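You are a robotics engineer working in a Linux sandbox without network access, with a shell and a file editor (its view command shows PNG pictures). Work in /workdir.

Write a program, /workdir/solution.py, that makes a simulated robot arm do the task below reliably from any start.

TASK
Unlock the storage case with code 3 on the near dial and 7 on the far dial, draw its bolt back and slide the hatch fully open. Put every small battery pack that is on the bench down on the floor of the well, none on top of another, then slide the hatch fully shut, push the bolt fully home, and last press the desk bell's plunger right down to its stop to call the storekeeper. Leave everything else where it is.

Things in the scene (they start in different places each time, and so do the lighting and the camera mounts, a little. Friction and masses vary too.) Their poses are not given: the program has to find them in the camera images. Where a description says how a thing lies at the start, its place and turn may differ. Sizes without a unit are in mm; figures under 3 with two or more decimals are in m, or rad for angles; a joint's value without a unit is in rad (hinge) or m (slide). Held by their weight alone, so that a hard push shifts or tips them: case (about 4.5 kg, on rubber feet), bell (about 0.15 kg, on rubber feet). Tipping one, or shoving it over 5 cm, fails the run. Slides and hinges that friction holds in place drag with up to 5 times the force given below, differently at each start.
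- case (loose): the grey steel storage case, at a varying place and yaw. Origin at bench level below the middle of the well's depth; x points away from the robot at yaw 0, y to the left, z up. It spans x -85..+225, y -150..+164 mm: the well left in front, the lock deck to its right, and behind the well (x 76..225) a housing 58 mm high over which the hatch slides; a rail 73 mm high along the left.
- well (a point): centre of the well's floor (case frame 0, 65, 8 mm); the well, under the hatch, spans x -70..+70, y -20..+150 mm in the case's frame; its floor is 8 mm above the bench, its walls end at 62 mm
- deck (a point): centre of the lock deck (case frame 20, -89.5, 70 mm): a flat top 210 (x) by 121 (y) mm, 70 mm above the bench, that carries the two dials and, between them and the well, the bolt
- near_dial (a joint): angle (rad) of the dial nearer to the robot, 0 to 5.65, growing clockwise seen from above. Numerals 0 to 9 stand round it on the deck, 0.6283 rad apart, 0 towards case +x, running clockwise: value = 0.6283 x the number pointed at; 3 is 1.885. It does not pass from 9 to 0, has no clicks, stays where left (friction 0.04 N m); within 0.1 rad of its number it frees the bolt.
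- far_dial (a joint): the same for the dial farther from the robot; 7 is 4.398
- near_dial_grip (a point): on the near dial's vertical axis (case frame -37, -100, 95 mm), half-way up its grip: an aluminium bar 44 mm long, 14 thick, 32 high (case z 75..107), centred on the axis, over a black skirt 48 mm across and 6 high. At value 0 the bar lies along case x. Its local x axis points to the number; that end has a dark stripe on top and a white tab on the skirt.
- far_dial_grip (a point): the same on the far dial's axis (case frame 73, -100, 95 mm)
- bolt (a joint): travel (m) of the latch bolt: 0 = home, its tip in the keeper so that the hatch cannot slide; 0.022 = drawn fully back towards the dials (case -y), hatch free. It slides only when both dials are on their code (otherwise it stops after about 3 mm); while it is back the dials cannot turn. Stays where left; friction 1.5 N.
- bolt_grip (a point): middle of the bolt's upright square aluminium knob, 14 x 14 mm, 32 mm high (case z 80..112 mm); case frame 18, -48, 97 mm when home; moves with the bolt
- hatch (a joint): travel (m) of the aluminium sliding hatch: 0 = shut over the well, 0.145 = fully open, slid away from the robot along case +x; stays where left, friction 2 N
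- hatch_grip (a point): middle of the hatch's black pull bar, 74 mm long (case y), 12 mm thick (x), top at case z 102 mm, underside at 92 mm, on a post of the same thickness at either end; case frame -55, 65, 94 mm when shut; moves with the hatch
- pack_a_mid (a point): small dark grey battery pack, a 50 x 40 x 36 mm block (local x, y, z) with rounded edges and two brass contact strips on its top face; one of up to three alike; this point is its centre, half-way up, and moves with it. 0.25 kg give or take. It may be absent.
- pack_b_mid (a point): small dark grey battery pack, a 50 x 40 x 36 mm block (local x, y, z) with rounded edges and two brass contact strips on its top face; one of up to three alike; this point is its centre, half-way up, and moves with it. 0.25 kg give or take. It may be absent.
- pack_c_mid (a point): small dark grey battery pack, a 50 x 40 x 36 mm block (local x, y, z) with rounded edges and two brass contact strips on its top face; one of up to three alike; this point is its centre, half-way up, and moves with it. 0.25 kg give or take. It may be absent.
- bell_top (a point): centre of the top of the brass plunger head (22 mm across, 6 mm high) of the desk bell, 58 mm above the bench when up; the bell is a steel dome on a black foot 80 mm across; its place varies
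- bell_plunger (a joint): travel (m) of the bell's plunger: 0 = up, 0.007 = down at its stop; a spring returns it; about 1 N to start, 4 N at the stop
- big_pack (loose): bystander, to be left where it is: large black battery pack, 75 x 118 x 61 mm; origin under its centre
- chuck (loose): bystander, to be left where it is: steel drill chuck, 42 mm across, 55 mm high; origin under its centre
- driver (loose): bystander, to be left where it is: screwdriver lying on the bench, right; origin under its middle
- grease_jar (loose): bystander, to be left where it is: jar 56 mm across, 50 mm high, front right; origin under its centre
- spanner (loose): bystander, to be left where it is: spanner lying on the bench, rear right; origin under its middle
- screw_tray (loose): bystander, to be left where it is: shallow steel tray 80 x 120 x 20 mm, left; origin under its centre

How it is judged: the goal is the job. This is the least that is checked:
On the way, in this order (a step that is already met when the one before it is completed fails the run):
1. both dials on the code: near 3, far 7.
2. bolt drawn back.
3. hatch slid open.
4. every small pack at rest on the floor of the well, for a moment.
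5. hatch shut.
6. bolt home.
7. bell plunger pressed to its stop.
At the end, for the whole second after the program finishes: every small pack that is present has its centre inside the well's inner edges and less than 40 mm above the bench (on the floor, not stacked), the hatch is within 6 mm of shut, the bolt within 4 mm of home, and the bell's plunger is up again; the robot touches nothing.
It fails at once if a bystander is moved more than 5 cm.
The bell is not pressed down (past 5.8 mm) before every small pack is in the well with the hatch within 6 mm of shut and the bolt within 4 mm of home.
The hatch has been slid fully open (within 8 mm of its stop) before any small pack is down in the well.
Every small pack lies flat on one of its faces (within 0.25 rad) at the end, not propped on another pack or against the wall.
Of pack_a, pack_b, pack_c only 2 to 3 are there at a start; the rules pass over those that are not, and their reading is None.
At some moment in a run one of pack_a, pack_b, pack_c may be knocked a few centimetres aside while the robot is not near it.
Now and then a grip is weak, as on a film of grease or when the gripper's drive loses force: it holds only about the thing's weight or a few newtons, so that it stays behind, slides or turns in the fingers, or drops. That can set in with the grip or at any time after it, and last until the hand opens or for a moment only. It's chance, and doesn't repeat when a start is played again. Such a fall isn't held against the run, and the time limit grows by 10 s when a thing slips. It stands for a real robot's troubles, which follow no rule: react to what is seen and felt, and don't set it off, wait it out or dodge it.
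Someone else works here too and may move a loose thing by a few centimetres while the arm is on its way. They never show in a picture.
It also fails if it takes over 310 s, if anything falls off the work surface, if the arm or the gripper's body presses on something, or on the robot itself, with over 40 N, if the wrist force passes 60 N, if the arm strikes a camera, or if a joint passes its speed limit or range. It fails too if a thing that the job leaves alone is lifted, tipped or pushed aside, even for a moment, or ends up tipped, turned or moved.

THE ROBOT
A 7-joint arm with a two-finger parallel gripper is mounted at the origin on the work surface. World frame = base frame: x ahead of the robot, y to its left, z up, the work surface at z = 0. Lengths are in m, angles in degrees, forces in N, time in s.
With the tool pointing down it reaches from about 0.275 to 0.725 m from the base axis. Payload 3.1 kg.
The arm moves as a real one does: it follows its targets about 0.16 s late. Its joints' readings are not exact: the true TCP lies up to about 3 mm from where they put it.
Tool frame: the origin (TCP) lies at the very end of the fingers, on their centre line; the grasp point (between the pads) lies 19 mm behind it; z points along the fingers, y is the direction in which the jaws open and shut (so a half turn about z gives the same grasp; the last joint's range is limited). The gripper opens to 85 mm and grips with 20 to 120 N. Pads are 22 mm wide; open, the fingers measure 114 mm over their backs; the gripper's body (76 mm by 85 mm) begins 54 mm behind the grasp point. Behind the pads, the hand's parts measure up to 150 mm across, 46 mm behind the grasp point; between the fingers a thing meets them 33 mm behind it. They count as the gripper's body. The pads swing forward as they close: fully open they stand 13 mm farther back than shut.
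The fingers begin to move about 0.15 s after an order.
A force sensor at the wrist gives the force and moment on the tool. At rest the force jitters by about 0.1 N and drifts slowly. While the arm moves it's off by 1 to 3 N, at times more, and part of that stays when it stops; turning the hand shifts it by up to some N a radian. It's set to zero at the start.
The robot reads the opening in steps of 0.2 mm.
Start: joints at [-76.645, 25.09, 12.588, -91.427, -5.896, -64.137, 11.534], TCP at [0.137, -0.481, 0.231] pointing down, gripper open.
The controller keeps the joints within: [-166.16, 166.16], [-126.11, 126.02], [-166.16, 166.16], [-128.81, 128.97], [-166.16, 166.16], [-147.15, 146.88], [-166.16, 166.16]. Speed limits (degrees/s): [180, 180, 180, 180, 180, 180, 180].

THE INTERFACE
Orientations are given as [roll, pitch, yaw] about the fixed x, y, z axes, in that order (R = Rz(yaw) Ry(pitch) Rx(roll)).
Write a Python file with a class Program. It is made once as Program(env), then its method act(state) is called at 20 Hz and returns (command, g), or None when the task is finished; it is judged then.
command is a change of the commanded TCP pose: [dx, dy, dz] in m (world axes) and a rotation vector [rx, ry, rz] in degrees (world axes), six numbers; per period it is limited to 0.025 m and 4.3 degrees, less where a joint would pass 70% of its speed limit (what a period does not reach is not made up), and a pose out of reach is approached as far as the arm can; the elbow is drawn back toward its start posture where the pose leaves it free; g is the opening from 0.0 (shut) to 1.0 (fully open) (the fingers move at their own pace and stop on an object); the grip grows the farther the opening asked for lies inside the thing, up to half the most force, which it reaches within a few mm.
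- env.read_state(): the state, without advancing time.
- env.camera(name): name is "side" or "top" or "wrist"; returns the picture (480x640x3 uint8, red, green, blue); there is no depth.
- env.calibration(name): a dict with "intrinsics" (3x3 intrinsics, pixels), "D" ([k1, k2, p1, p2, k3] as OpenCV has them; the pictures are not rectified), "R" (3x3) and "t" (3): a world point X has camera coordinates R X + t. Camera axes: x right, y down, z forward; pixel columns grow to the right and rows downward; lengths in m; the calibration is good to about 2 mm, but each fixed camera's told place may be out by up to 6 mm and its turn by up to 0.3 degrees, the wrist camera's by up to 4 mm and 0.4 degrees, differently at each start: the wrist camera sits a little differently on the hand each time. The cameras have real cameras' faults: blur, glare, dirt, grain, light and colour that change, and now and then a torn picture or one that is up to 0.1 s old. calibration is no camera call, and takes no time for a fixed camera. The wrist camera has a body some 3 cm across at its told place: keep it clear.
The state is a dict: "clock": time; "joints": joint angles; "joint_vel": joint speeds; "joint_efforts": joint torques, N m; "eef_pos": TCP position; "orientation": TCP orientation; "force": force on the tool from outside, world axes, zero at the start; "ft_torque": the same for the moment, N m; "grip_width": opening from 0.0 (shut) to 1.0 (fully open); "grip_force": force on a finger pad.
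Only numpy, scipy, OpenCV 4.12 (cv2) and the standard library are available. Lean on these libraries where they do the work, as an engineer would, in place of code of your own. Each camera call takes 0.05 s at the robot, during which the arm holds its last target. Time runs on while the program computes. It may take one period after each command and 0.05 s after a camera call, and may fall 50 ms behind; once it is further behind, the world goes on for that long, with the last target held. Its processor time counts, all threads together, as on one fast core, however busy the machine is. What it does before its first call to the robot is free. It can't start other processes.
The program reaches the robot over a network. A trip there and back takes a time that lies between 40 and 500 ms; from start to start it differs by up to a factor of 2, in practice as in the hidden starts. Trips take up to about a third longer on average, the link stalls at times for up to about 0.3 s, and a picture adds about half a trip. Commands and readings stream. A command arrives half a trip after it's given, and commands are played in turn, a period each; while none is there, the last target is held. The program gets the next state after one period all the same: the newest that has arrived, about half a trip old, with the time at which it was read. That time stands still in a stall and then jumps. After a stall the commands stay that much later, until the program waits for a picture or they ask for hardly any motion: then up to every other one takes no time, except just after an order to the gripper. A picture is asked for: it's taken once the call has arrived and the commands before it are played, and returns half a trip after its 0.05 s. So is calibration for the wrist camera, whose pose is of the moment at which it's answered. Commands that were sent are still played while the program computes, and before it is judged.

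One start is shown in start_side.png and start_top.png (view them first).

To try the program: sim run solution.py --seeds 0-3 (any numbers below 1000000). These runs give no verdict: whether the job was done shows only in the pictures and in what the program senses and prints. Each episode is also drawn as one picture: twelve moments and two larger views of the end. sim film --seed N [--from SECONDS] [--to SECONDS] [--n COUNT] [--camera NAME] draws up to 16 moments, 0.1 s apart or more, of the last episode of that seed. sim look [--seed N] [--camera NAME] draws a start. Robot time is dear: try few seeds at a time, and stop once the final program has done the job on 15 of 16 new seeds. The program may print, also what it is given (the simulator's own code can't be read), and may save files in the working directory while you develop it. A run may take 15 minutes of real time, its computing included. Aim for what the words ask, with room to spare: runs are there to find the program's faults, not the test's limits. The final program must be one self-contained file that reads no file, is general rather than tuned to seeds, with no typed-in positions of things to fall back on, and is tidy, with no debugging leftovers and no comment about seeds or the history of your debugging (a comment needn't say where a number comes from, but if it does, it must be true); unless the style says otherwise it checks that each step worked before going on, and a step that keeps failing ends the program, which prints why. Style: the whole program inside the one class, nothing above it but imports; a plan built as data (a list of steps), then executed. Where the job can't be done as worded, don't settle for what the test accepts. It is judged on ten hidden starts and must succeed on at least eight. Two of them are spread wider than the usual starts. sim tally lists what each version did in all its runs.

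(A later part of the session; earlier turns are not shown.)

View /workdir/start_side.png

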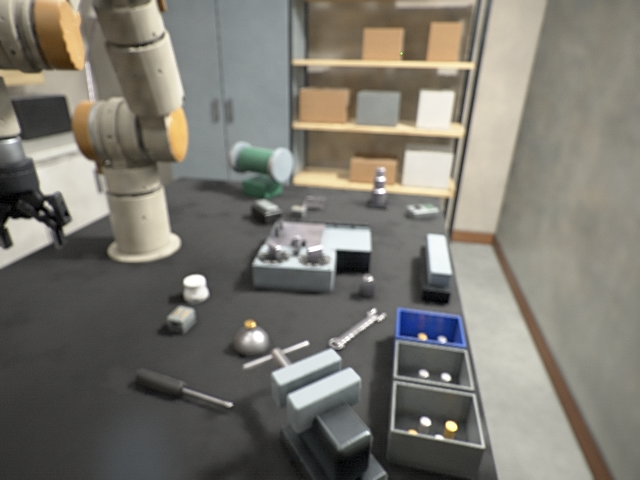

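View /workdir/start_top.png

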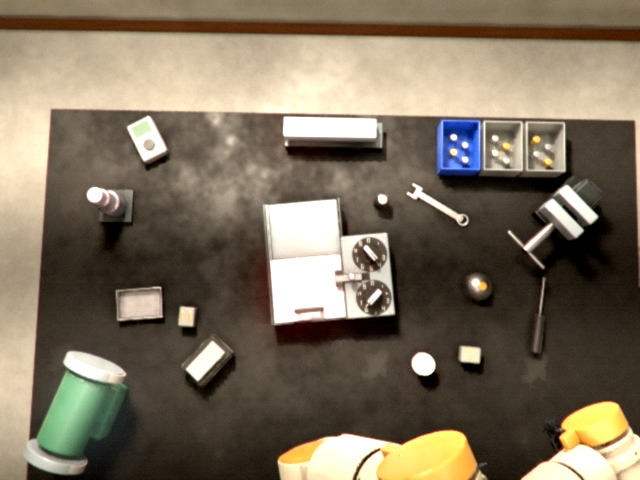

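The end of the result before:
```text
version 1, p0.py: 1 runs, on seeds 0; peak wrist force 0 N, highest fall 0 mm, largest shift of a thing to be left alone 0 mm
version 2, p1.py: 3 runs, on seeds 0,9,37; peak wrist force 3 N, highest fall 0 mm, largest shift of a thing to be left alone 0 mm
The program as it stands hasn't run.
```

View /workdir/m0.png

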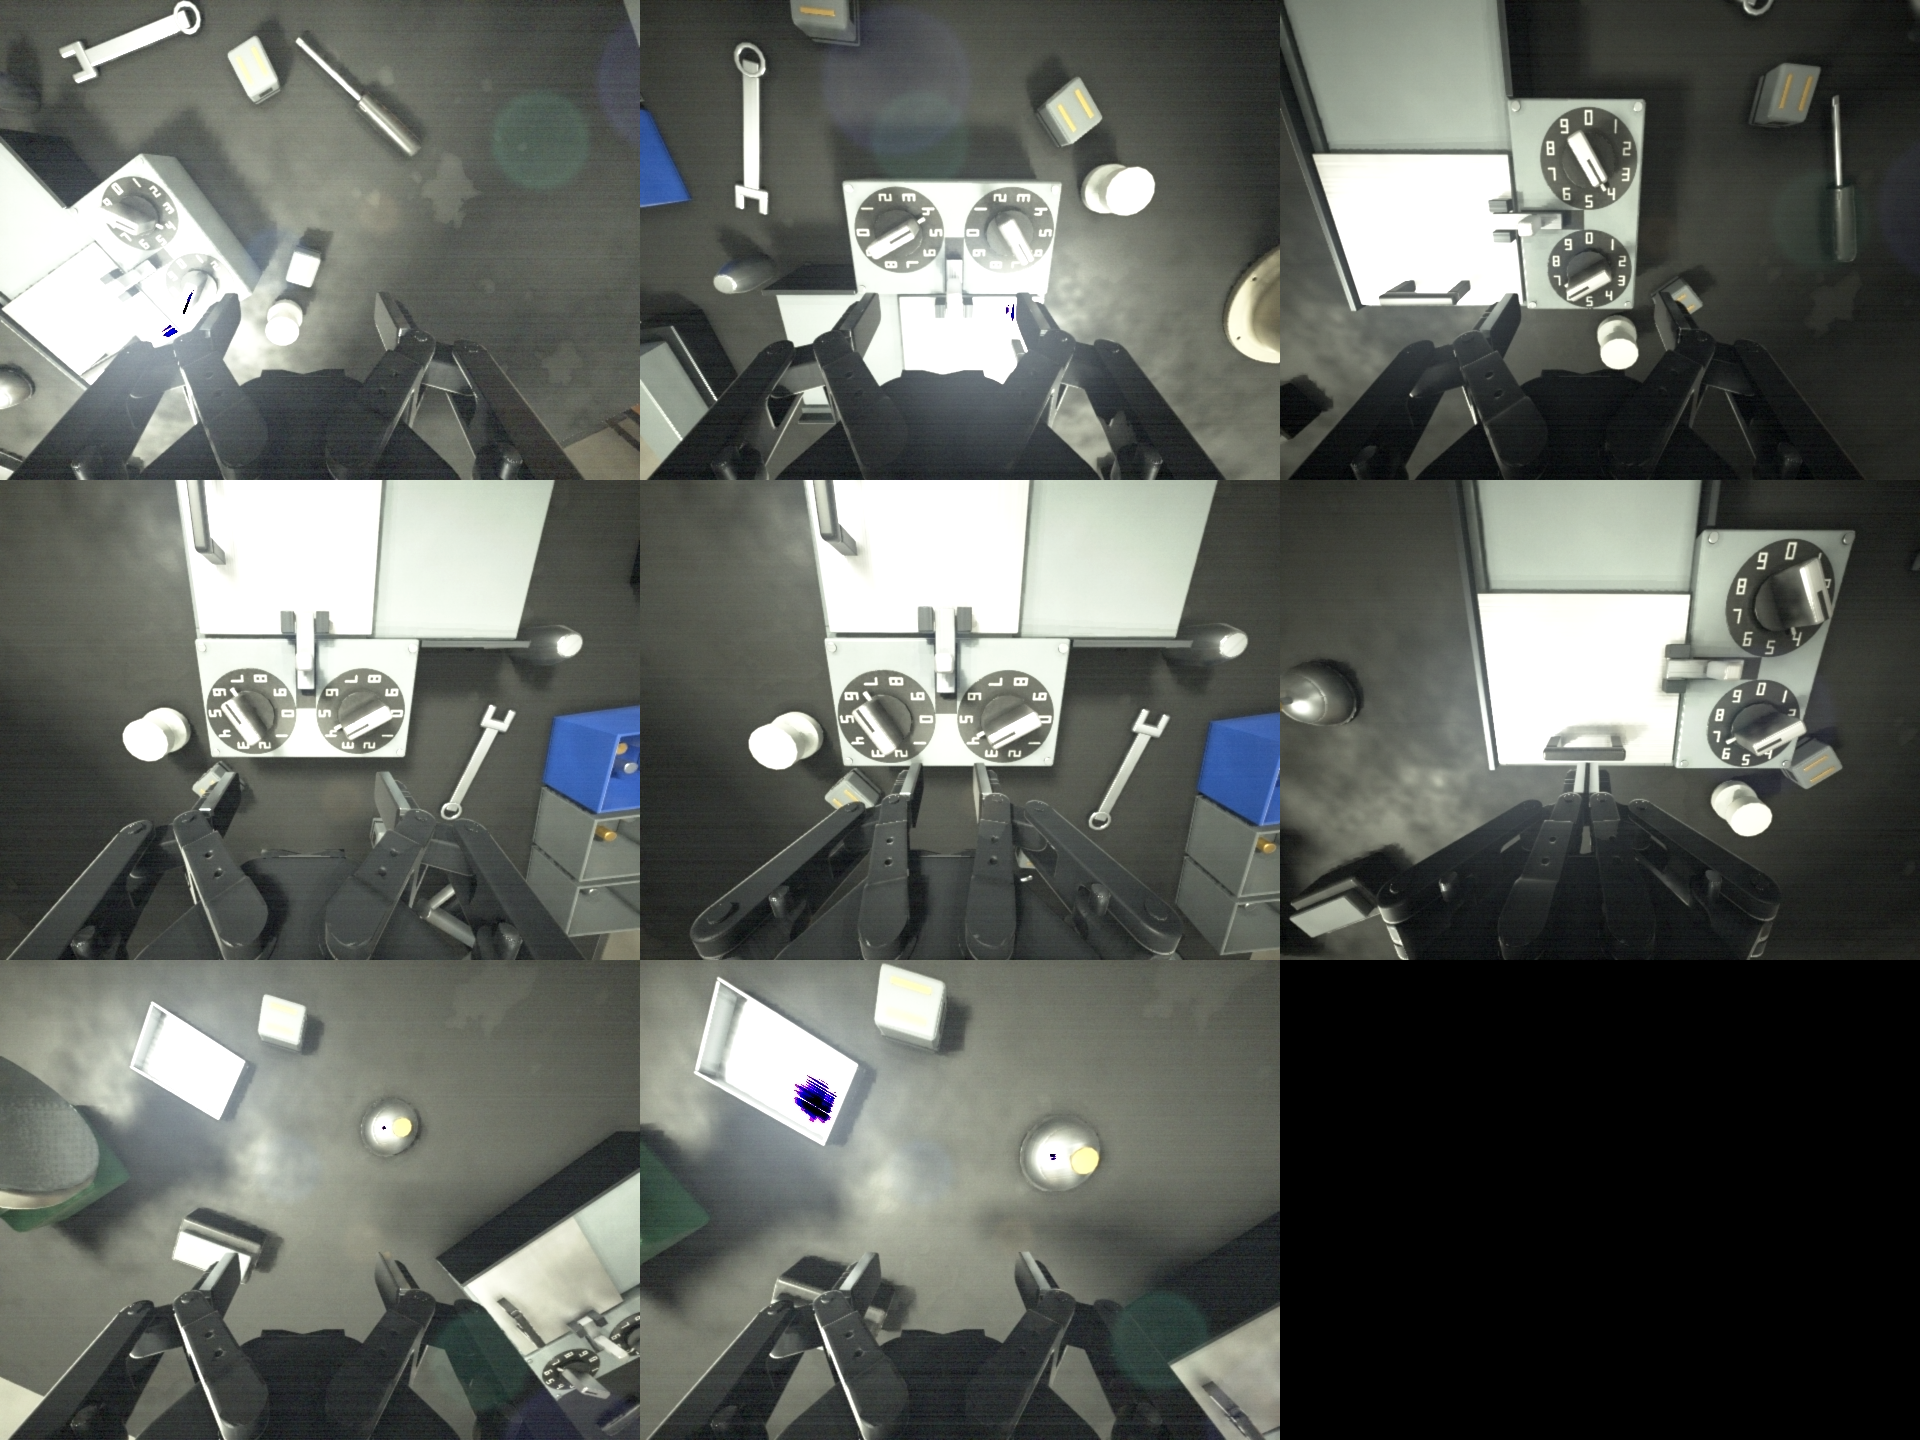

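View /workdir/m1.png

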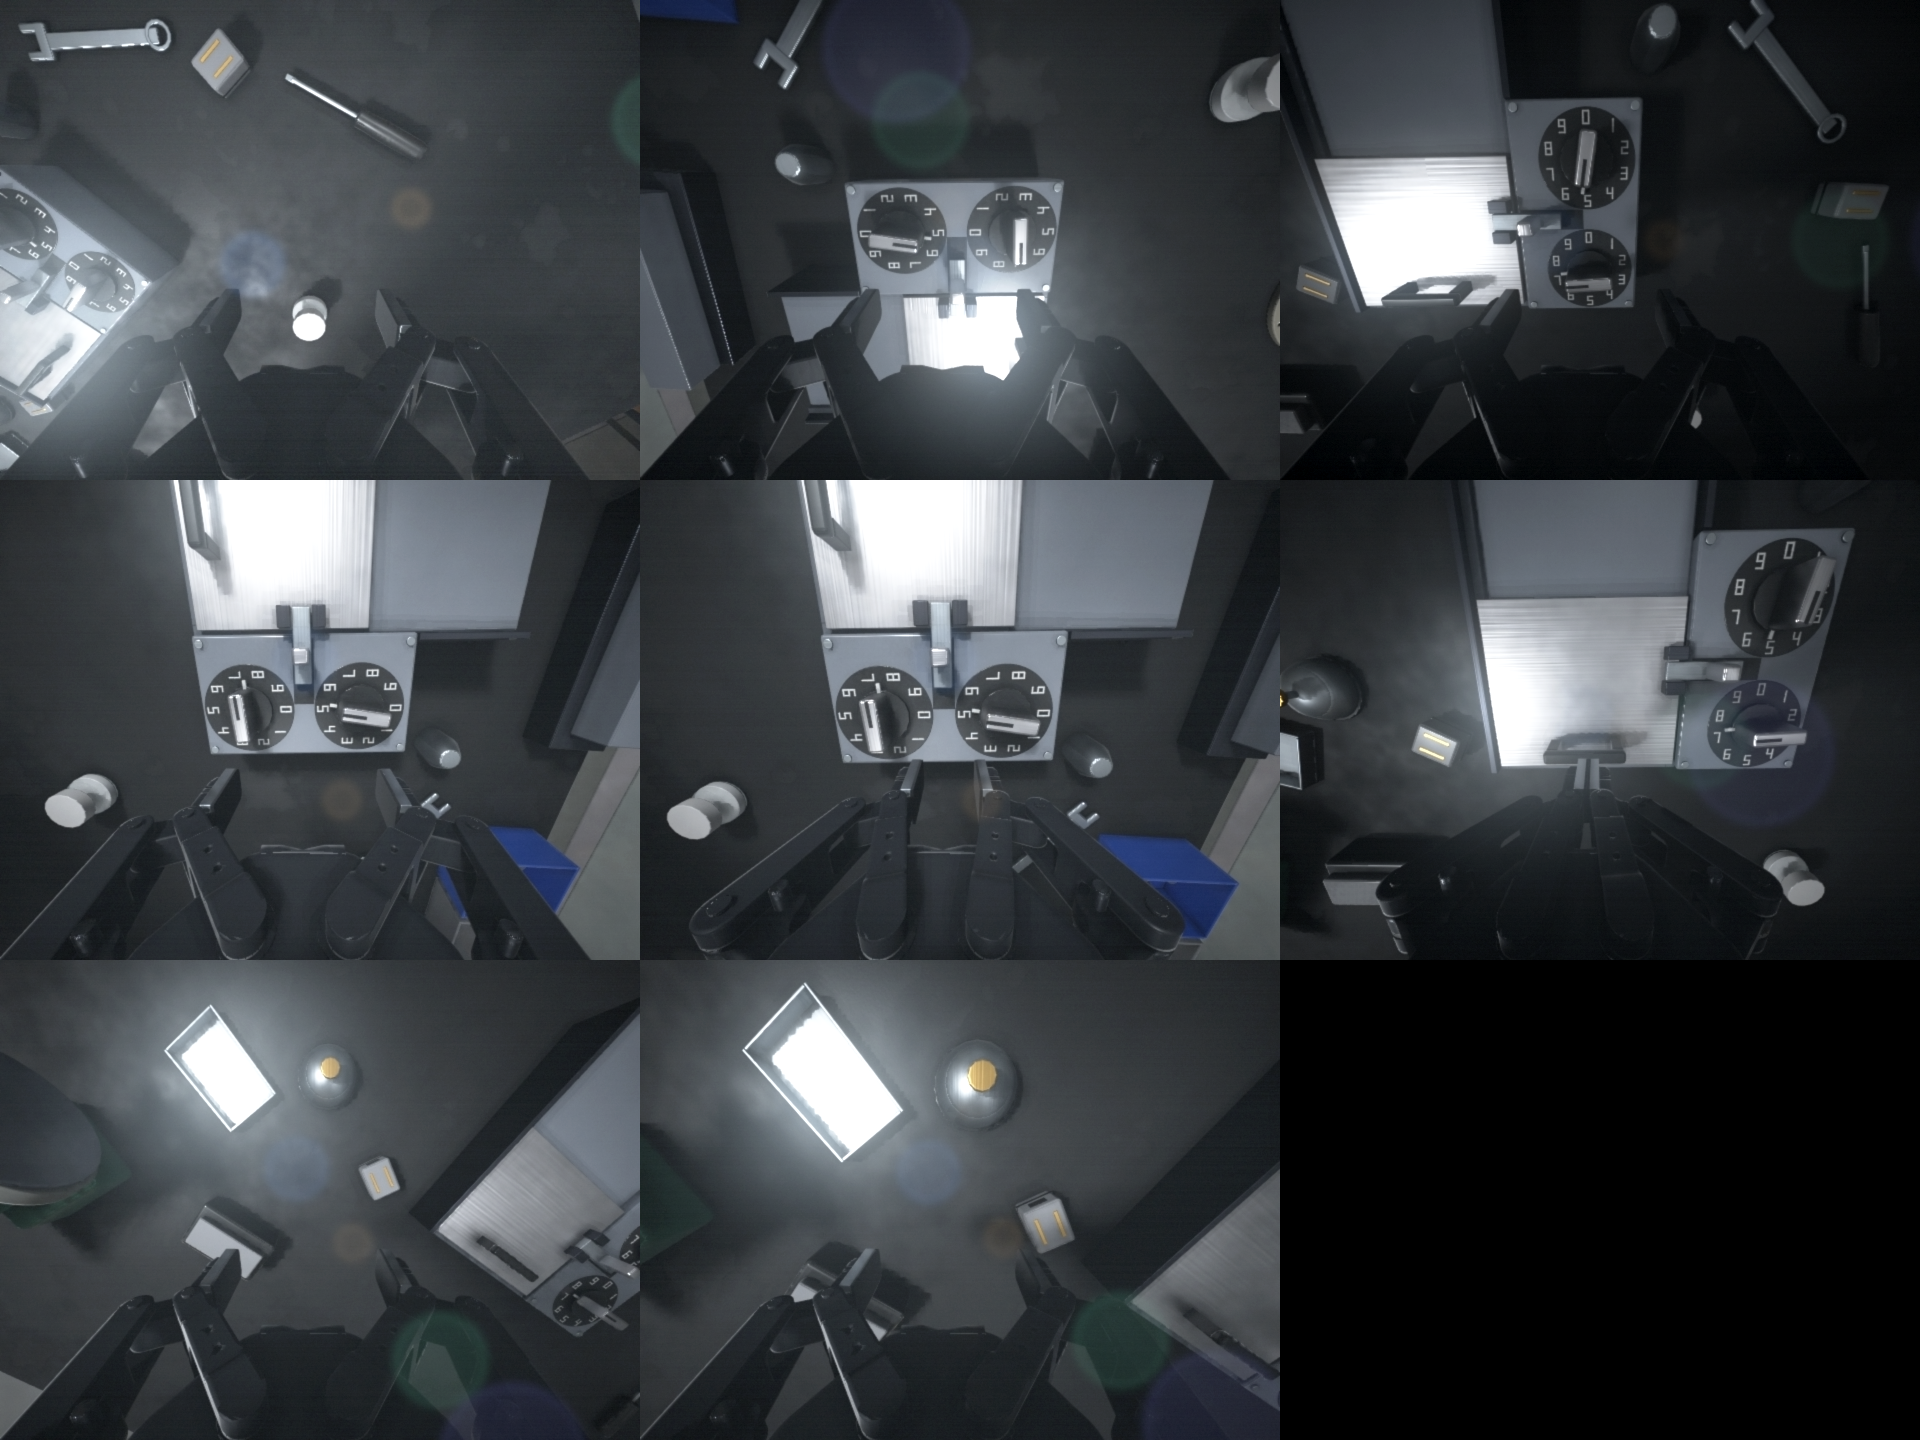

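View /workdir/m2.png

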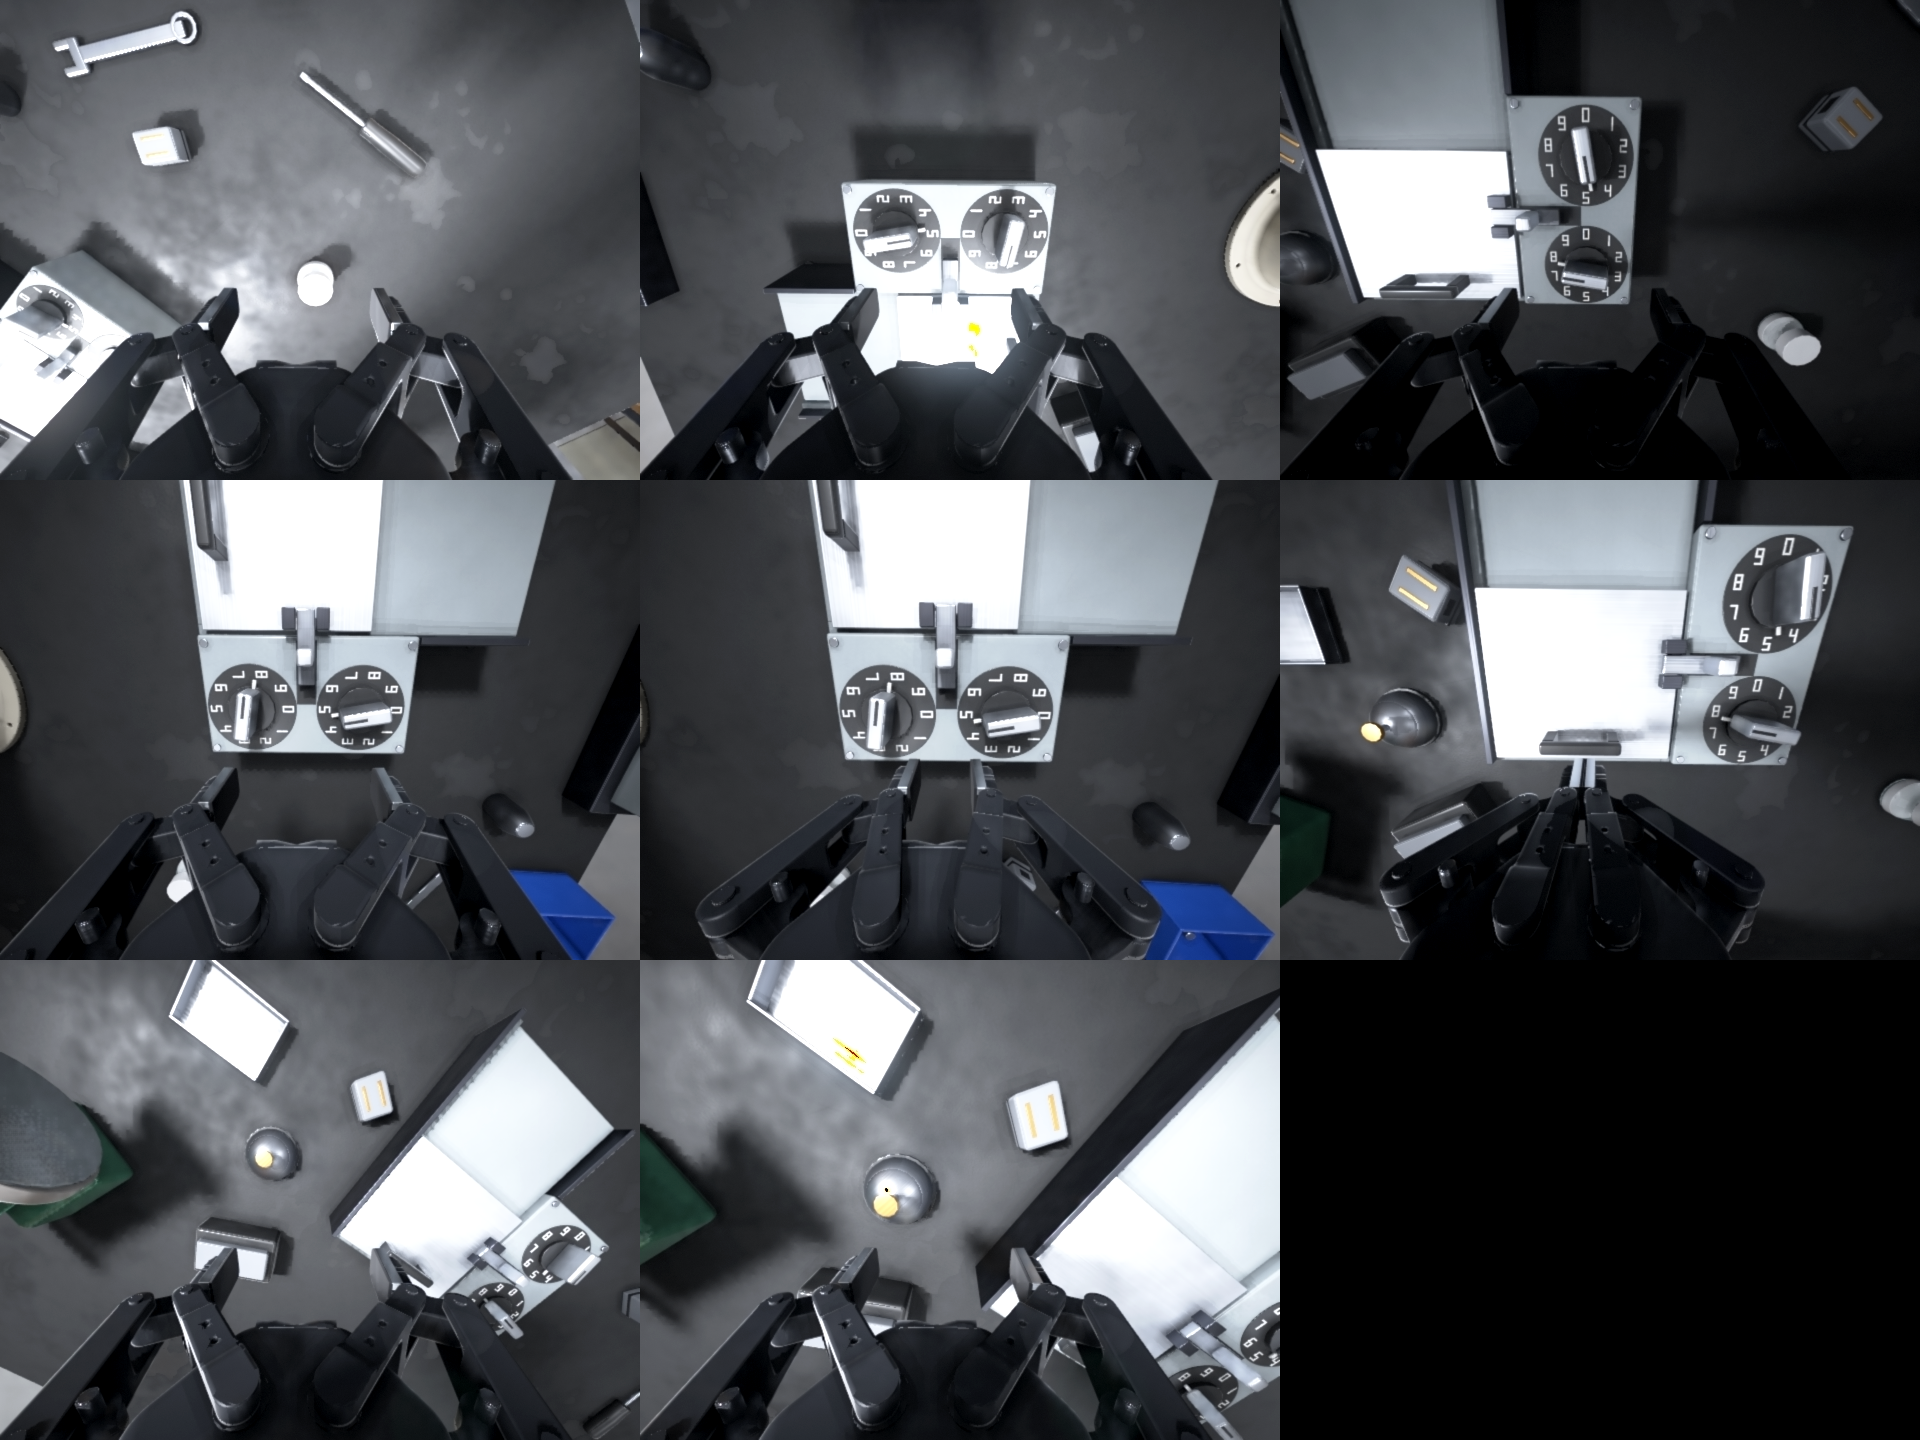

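```bash
cd /workdir; cat > dev.py <<'E'
import pickle,glob,cv2,numpy as np
from scipy.spatial.transform import Rotation as Rot
from scipy.optimize import least_squares
from scipy import ndimage as ndi
np.set_printoptions(precision=4,suppress=True,linewidth=200)
def W(f,P):
    P=np.asarray(P,float);return P@Rot.from_euler('z',f[2]).as_matrix().T+[f[0],f[1],0]
def proj(v,P):
    P=P@v['R'].T+v['t'];K=v['intrinsics'];return (P[...,:2]/P[...,2:]*[K[0,0],K[1,1]]+K[:2,2])
def samp(v,im,P): return cv2.remap(im,proj(v,P).astype('f4'),None,cv2.INTER_CUBIC)
def grid(x0,x1,y0,y1,z,r):
    X,Y=np.meshgrid(np.arange(x0,x1,r),np.arange(y0,y1,r),indexing='ij');return np.stack([X,Y,0*X+z],-1)
def back(v,u,z):
    K=v['intrinsics'];d=np.c_[(u-K[:2,2])/[K[0,0],K[1,1]],np.ones(len(u))]@v['R'];c=-v['R'].T@v['t'];return c+d*((z-c[2])/d[:,2:])
def cor(v,m):
    Q=Rot.from_rotvec(m[3:]).as_matrix();return dict(v,R=Q@v['R'],t=Q@v['t']+m[:3])
D=np.array([[-.037,-.1,.07],[.073,-.1,.07]])
def rim(v,f,span):
    g=v['im'].mean(2).astype('f4');out=[]
    a=np.radians(np.arange(0,360,4));r=np.arange(.046-span,.046+span,.00025);U=np.c_[np.cos(a),np.sin(a),0*a]
    for d in D:
        P=W(f,d+U[:,None]*r[None,:,None]);s=ndi.gaussian_filter1d(samp(v,g,P),2,axis=1,order=1)
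        out.append(proj(v,P[np.arange(len(a)),s.argmax(1)]))
    return out
def cal(d):
    vs=[v for v in d['shots'] if v['name']=='wrist'];f=np.array(d['case']);m=np.zeros(6)
    use=vs[1:4]
    for span in (.007,.004,.002,.002):
        obs=[rim(cor(v,m),f,span) for v in use]
        def res(q):
            return np.r_[np.concatenate([np.linalg.norm(back(cor(v,q[3:9]),u,.07)-W(q,c),axis=1)-q[9] for v,o in zip(use,obs) for u,c in zip(o,D)])/.0005,q[3:6]/.002,q[6:9]/.003]
        r=least_squares(res,np.r_[f,m,.046],loss='cauchy',x_scale=.001);f=r.x[:3];m=r.x[3:9]
    print(np.array(d['case']),r.x,np.median(abs(r.fun))*.5)
    for v in vs[1:6]:
        v=cor(v,m);o=rim(v,f,.002)
        r=least_squares(lambda q:np.concatenate([np.linalg.norm(back(v,u,.07)-W(q,c),axis=1)-q[3] for u,c in zip(o,D)])/.0005,np.r_[f,.046],loss='cauchy',x_scale=.001);print('   ',(r.x-np.r_[f,0])*1000)
    return [cor(v,m) for v in vs],f
if __name__=='__main__':
    rows=[]
    for fn in sorted(glob.glob('data/p1*')):
        vs,f=cal(pickle.load(open(fn,'rb')))
        if '452' in fn:
          for z,k in ((.076,4),(.107,4),(.085,5),(.102,5)):
            r=.0003;o=samp(vs[k],vs[k]['im'],W(f,grid(-.1,.14,-.16,.17,z,r)))[...,::-1].copy()
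            for x in range(-100,140,20): cv2.line(o,(0,int((x+100)/.3)),(1100,int((x+100)/.3)),(0,160,0),1);cv2.putText(o,str(x),(0,int((x+100)/.3)),0,.5,(0,0,255))
            for y in range(-160,170,20): cv2.line(o,(int((y+160)/.3),0),(int((y+160)/.3),800),(0,160,0),1);cv2.putText(o,str(y),(int((y+160)/.3),14),0,.5,(0,0,255))
            rows.append(o)
    cv2.imwrite('m.png',np.vstack([np.hstack(rows[:2]),np.hstack(rows[2:])]))
E
python3 dev.py
```

View /workdir/m.png

```text
[0.452  0.114  0.0698] [ 0.4529  0.1126  0.0429 -0.0009 -0.0012  0.0033 -0.0014  0.0039 -0.0154  0.0449] 0.12796619890630828
    [ 0.0871 -0.0711 -0.1292 44.8613]
    [-0.1409  0.0236 -0.0816 44.796 ]
    [ 0.0565  0.0508  0.1431 44.9531]
    [ 0.522   0.0246 -0.3406 45.0312]
    [-0.3329 -1.0521  0.3639 46.3838]
[ 0.48   -0.086  -0.1396] [ 0.4861 -0.0896 -0.2359 -0.002  -0.0005 -0.0002 -0.0043  0.0201 -0.089   0.0449] 0.12483995837157119
    [ 0.0515 -0.0009 -0.5099 44.8208]
    [-0.0617  0.0096  0.3619 44.8876]
    [-0.0402  0.0108  0.5807 44.8598]
    [ 0.164  -0.2992  0.6256 44.9567]
    [ 0.0743 -0.0974 -2.0482 46.0146]
[0.548  0.026  0.0698] [ 0.5401  0.0234  0.0892  0.002  -0.0003 -0.0004  0.0014 -0.0007  0.0064  0.0449] 0.12618228035054385
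    [ 0.0088  0.1024 -0.751  44.9597]
    [ 0.1203 -0.0156 -0.046  44.7988]
    [-0.1047 -0.0616  0.4325 44.8891]
    [ 0.5324 -0.1904  0.0712 45.0008]
    [ 1.239  -1.2739 -1.9241 45.5418]
```

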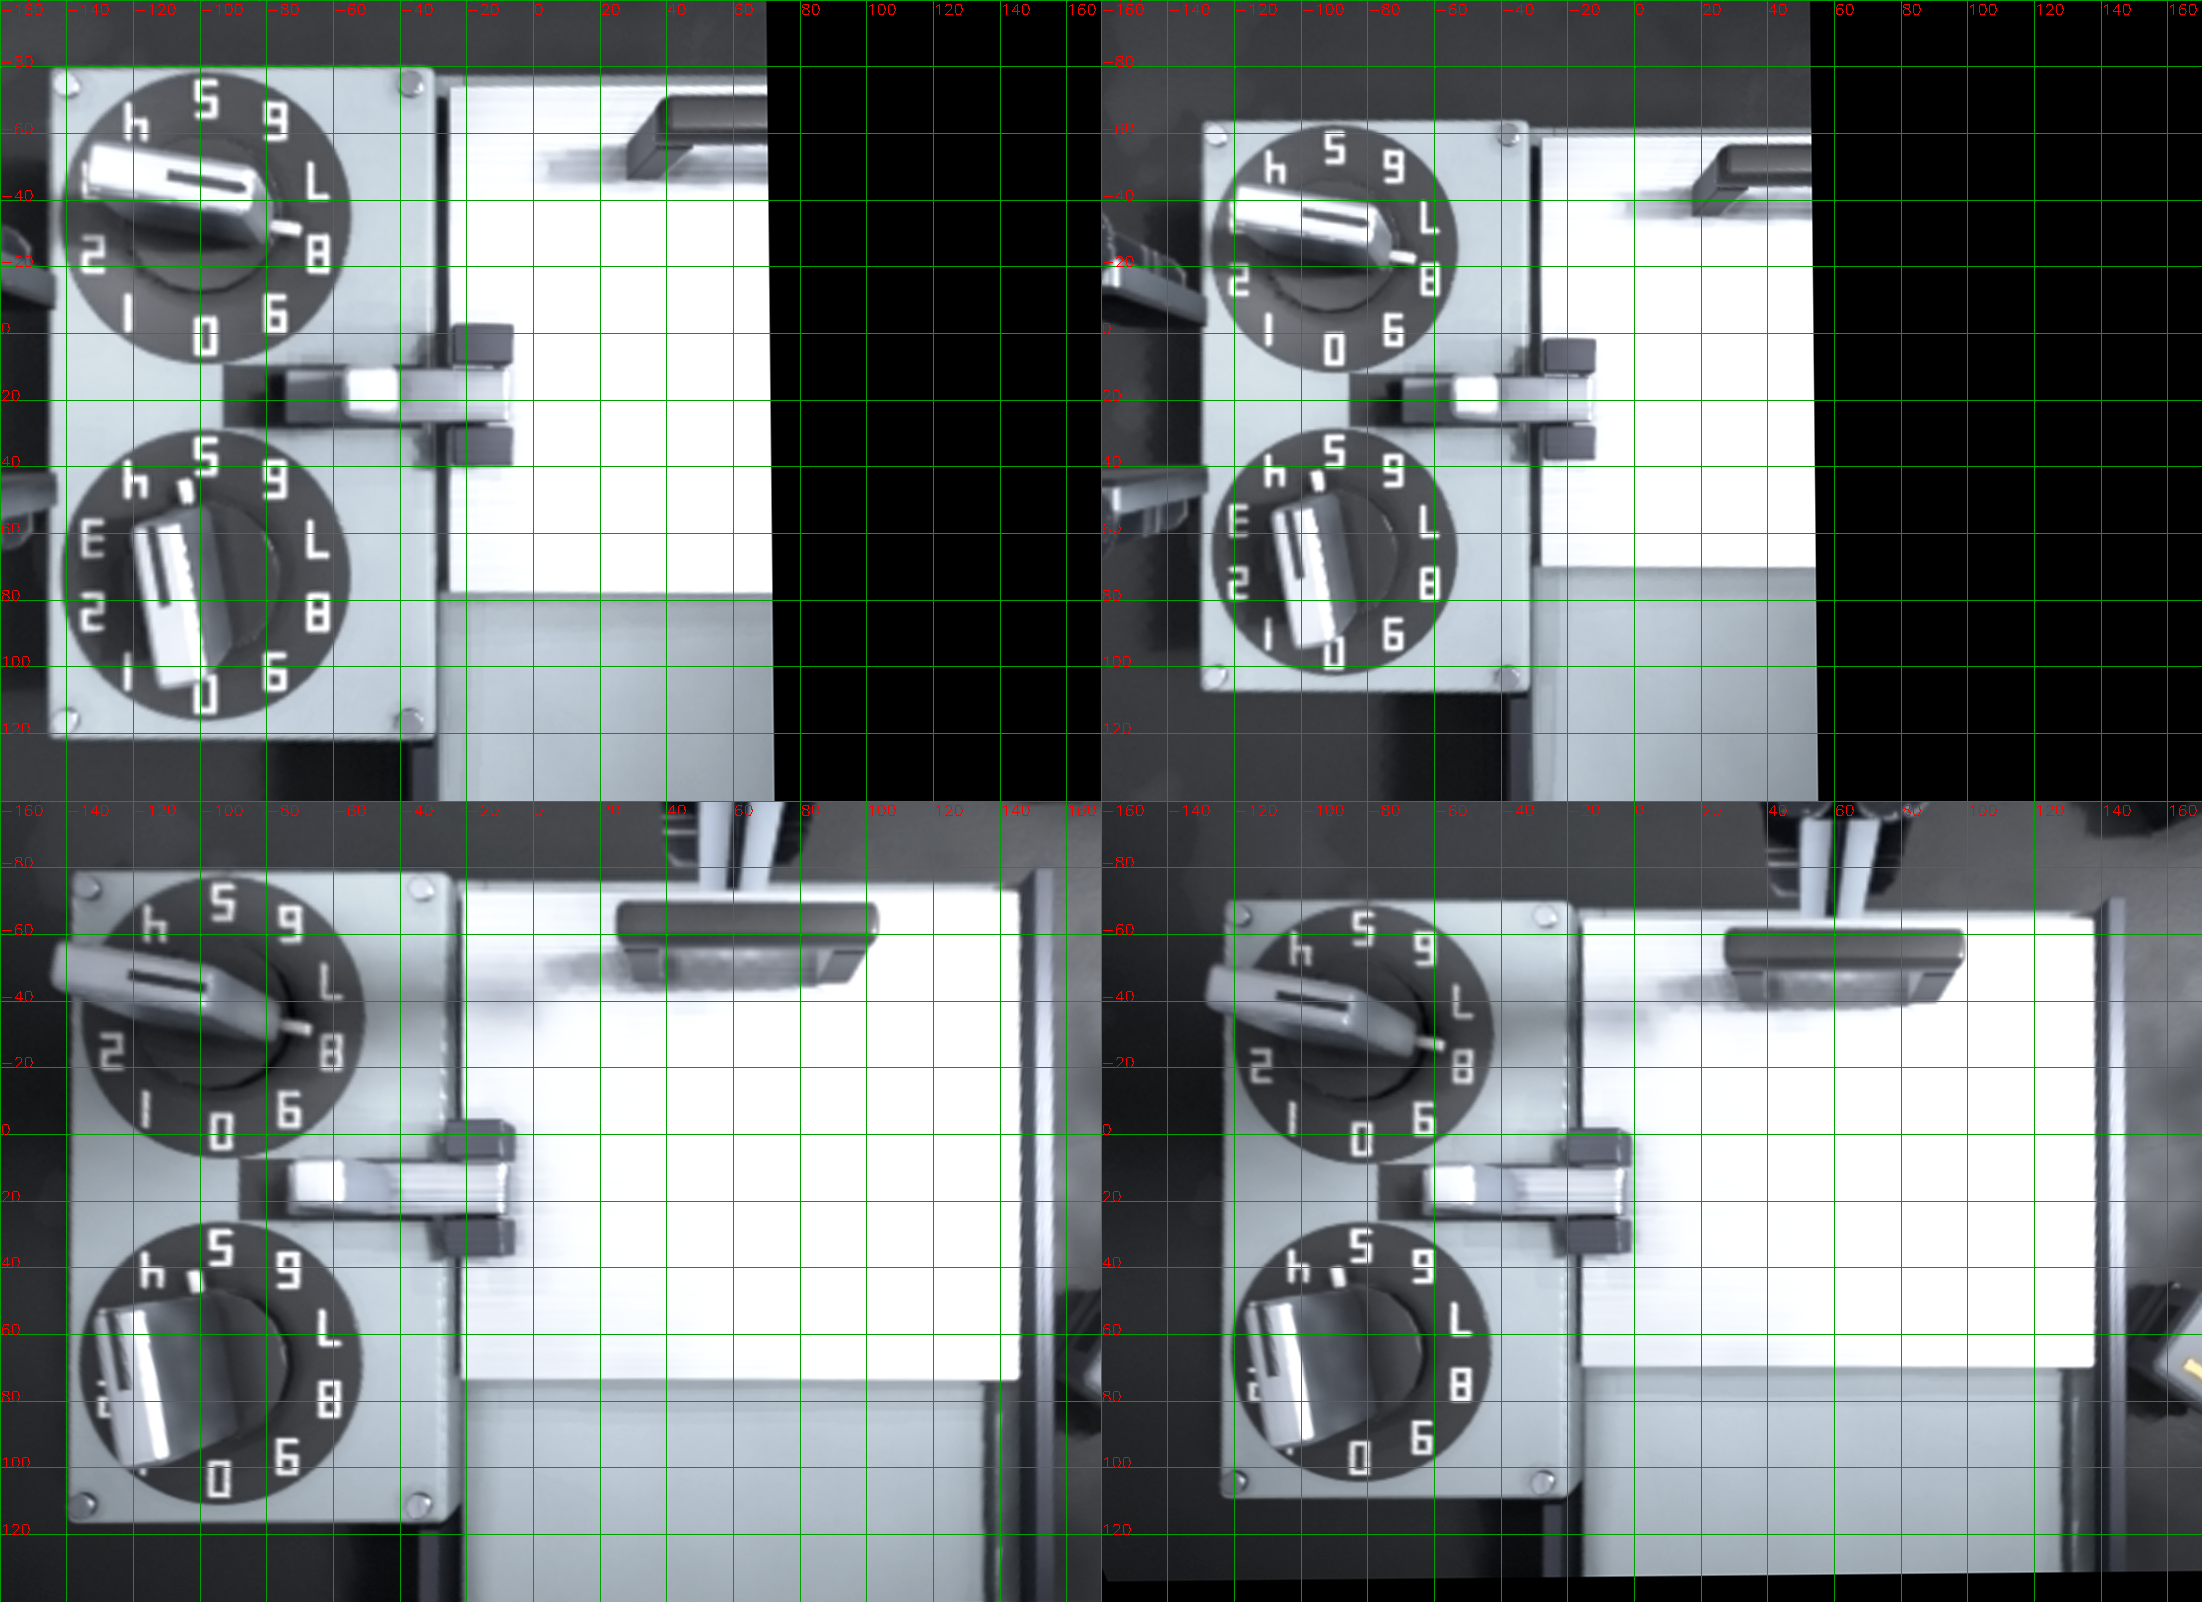

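```bash
cd /workdir; cat > dev2.py <<'E'
from dev import *
tiles=[]
pk={'452':[(7,(397,155),.036),(0,(152,146),.036),(5,(135,105),.036),(7,(245,245),.058)],'480':[(1,(434,107),.036),(2,(513,90),.036),(0,(303,268),.036),(7,(444,200),.058)],'548':[(7,(408,268),.036),(0,(217,58),.036),(6,(380,220),.036),(7,(342,115),.058)]}
for fn in sorted(glob.glob('data/p1*')):
    d=pickle.load(open(fn,'rb'));vs=[v for v in d['shots'] if v['name']=='wrist'];print(fn,np.array(d['case']))
    for v in vs[1:6]:
        f=np.r_[d['case'],0.]
        for span in (.007,.004,.002,.002):
            o=rim(v,f,span)
            f=least_squares(lambda q:np.concatenate([np.linalg.norm((back(v,u,.07+q[3])-W(q,c))[:,:2],axis=1)-.045 for u,c in zip(o,D)])/.0005,f,loss='cauchy',x_scale=.001).x
        print('  ',W(f,[.018,-.1,f[3]])*1000,np.degrees(f[2]),v['cmd'][1],v['st']['joints'].round())
    for k,u,z in pk[fn[8:11]]:
        c=back(vs[k],np.array([u],float),z)[0];o=samp(vs[k],vs[k]['im'],grid(c[0]-.05,c[0]+.0499,c[1]-.05,c[1]+.0499,z,.00025))[...,::-1].copy()
        y=o[...,2].astype(float)-o[...,0];y-=np.median(y[150:250,150:250]);n,l=cv2.connectedComponents((y>y.max()*.45).astype('u1'))
        print([np.r_[cv2.minAreaRect(np.argwhere(l==i))[:2]].round()/4 for i in range(1,n) if (l==i).sum()>300])
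        for t in range(0,400,40): o[t,::4]=o[::4,t]=(0,200,0)
        tiles.append(o)
cv2.imwrite('m.png',np.vstack([np.hstack(tiles[i:i+4]) for i in (0,4,8)]))
L=d['log']
for st,p,y,g in L[0:130:3]: print(round(st['clock'],2),(st['eef_pos']-p)*1000,round(y,1),st['orientation'][2].round(1),st['force'])
E
python3 dev2.py
```

View /workdir/m.png

```text
data/p1_452_113.pkl [0.452  0.114  0.0698]
   [475.5974  13.655   -1.4182] 3.481933152579914 -86.0 [   3.   29.   10. -102.   -7.  -51.  103.]
   [474.4424  13.9149  -1.7807] 3.4253951555536726 4.0 [  -6.   22.   19. -113.  -10.  -46.   14.]
   [475.1491  13.2226  -1.2684] 3.2853280112289722 94.0 [ -13.   25.   25. -107.  -13.  -50.  -76.]
   [475.7119  13.1977  -1.1979] 3.258579998850189 94.0 [  -9.   28.   19. -106.  -11.  -47.  -78.]
   [475.5688  12.4857  -0.4753] 3.000318479625825 4.0 [  31.   28.   -2. -107.    1.  -45.   25.]
[array([43.75, 51.  , 28.75,  4.25]), array([60.5 , 40.75, 29.25,  4.75])]
[array([41.5 , 52.5 , 29.  ,  5.25]), array([58.  , 42.  , 28.5 ,  4.25])]
[array([39.25, 54.  , 27.75,  4.75]), array([55.5 , 43.25, 29.75,  5.25])]
[array([49.25, 47.25, 13.75, 19.5 ])]
data/p1_480_-86.pkl [ 0.48   -0.086  -0.1396]
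   [ 478.8025 -190.0743   -0.2226] -8.260558094365415 -98.0 [-19.  33.   9. -93.  -7. -54.  91.]
   [ 478.9394 -191.2598   -0.1787] -8.252309812696472 -8.0 [ -31.   26.   20. -105.  -12.  -50.    3.]
   [ 481.5804 -192.6152    0.0424] -8.168814190673668 82.0 [-38.  30.  28. -99. -16. -55. -86.]
   [ 482.0755 -192.8989    0.2092] -8.149889012124222 82.0 [-34.  33.  23. -98. -14. -52. -87.]
   [ 479.1097 -193.0885   -0.138 ] -8.289178200076517 -8.0 [   5.   29.   -1. -106.    0.  -45.   12.]
[array([40.5 , 48.  ,  5.25, 30.25]), array([57.5 , 58.25,  5.  , 29.5 ])]
[array([45.5 , 38.25,  5.25, 29.  ]), array([50.  , 57.25,  5.  , 29.  ])]
[array([25.5 , 36.25, 51.25, 72.5 ]), array([10.5 , 98.  , 21.25,  3.25]), array([43.5 , 38.75,  4.5 , 13.25]), array([47.5 , 24.75,  4.75,  8.25]), array([93.  , 11.  , 22.25, 13.5 ])]
[array([54. , 50.5, 12.5, 21.5])]
data/p1_548_26.pkl [0.548  0.026  0.0698]
   [565.022  -75.3703   0.0705] 4.666715326199606 -86.0 [ -9.  39.  15. -82. -11. -61.  95.]
   [567.8658 -76.5253  -0.6985] 4.740528614156217 4.0 [-19.  32.  25. -96. -16. -55.   7.]
   [568.7413 -73.8106  -0.175 ] 4.78791892919058 94.0 [-25.  36.  33. -88. -20. -62. -82.]
   [569.5357 -74.0296  -0.0806] 4.705757071612256 94.0 [-21.  39.  27. -87. -18. -59. -84.]
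   [568.5379 -78.1198   1.1476] 4.407301757873493 4.0 [ 13.  34.   3. -95.  -2. -50.  13.]
[array([42.5 , 53.  , 28.75,  4.75]), array([60.75, 45.  , 28.75,  4.75])]
[array([40.25, 51.  ,  4.25, 28.  ]), array([60.5 , 51.75,  4.75, 29.  ])]
[array([42.25, 53.  , 27.75,  5.5 ]), array([60.5 , 45.  , 28.75,  5.75])]
[array([49.75, 50.  , 18.  , 17.5 ])]
0.0 [0. 0. 0.] -74.1 -74.1 [0. 0. 0.]
1.43 [-12.4783  -7.4876   1.3428] -72.4 -74.1 [-0.5105 -0.2563  0.1801]
1.58 [-44.4375 -27.239    4.644 ] -67.9 -74.1 [-0.0949 -0.4387 -0.0398]
1.73 [-81.8517 -50.6789  10.3533] -61.6 -73.1 [-1.0329 -1.1066 -0.0537]
1.88 [-104.6699  -65.2426   15.0024] -54.7 -69.5 [-0.0468  0.0875  0.5108]
2.03 [-111.9927  -70.0963   15.9342] -48.2 -63.9 [-0.4121 -0.2757  0.2903]
2.17 [-103.6528  -65.3216   15.2753] -43.0 -57.6 [0.3056 0.7212 0.0608]
2.33 [-72.2109 -47.3141  14.8428] -40.2 -50.4 [0.4007 0.748  0.4102]
2.48 [-35.2446 -21.4869   9.58  ] -40.0 -44.7 [0.3188 2.2972 0.1434]
2.63 [-8.08   -6.5282  6.7828] -40.0 -41.0 [1.5316 2.1887 0.7382]
2.78 [ 0.3456 -3.5118  5.8236] -40.0 -40.1 [0.1803 1.6235 0.0886]
2.92 [-0.0521 -4.689   5.753 ] -40.0 -40.1 [-0.2124  1.5822  0.0139]
3.6 [-2.5607 -8.3844  6.295 ] -40.7 -40.0 [-0.1012  1.5582 -0.0282]
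3.76 [-16.8367 -29.065   10.0411] -44.1 -40.1 [-0.324   1.4941 -0.1292]
3.91 [-39.1348 -60.2015  15.6697] -49.7 -40.8 [-1.3607 -0.0236  0.1101]
4.06 [-55.9697 -86.9374  21.6384] -56.7 -43.7 [-0.5997 -0.0238  0.1625]
4.21 [ -65.8681 -102.6787   24.7923] -64.3 -48.6 [-0.3476  0.9248  0.1504]
4.36 [ -72.574  -107.6083   24.4683] -71.7 -54.8 [-1.0219  0.6324 -0.29  ]
4.51 [ -70.1922 -102.3874   23.1502] -78.3 -62.1 [-0.2713  0.9253 -0.0855]
4.66 [-57.1669 -86.2768  20.0997] -83.3 -69.4 [ 0.5964  0.1235 -0.1862]
4.8 [-40.797  -61.5044  15.3565] -85.8 -75.8 [ 0.3745 -0.5182 -0.3266]
4.96 [-17.5046 -26.4552   8.6301] -86.0 -81.5 [-0.3197  0.405  -0.0229]
5.11 [-4.017  -6.1043  4.5182] -86.0 -84.7 [0.283  0.378  0.2512]
5.26 [-0.854  -2.9785  4.0721] -86.0 -85.8 [-0.5575 -0.6957 -0.2139]
5.41 [-0.6567 -3.8216  4.414 ] -86.0 -86.1 [-0.1801 -0.5309 -0.0152]
6.09 [ 0.5324 -3.1042  4.4724] -85.2 -86.0 [-0.1298 -0.719   0.2798]
6.25 [ 2.0628 -2.6095  4.5232] -81.3 -86.1 [-0.5766 -0.5199 -0.414 ]
6.4 [ 5.6699 -1.266   5.8528] -74.6 -85.5 [-0.6272 -0.4749 -0.4917]
6.55 [ 7.7941 -0.1094  6.8078] -65.9 -82.3 [ 0.0864  0.1106 -0.0619]
6.7 [8.9955 0.8374 6.6979] -55.8 -76.4 [ 0.205  -0.2415 -0.2142]
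6.85 [10.1929  1.4272  6.822 ] -44.7 -68.3 [ 0.0475  0.1623 -0.1131]
7.0 [10.79    1.6427  6.9276] -33.5 -58.5 [-0.7406  0.6899  0.1353]
7.15 [10.8164  1.4802  7.0418] -22.7 -47.8 [ 0.2103  0.4612 -0.4002]
7.3 [10.2705  0.9706  7.1504] -13.0 -36.7 [-0.3571  1.2634 -0.0368]
7.45 [9.1338 0.0972 7.2392] -4.9 -25.8 [-0.6658  2.0013  0.5487]
7.6 [ 7.4168 -1.1225  7.322 ] 0.9 -15.9 [-1.2061  2.5526 -0.1727]
7.75 [ 5.1218 -2.67    7.3844] 3.8 -7.4 [-1.3929  2.7227  0.0742]
7.9 [ 2.6456 -4.3169  7.4218] 4.0 -1.2 [-1.2243  3.1316 -0.3398]
8.04 [ 1.5921 -5.3314  7.562 ] 4.0 2.5 [-1.436   2.5093 -0.249 ]
8.2 [ 0.6299 -7.7874  7.2773] 4.0 3.6 [-1.4567  2.0162 -0.2852]
8.35 [-1.1146 -6.5807  7.0749] 4.0 3.8 [-2.0295  2.8224 -0.3787]
9.03 [ 0.0684 -3.7967  5.5514] 4.8 4.0 [-1.3963  3.146  -0.0392]
9.18 [-1.6241 -3.0797  5.5243] 8.7 4.0 [-1.585   3.0851 -0.0653]
9.33 [-4.1847 -1.9869  5.5348] 15.4 4.6 [-2.0517  3.1303 -0.2035]
```

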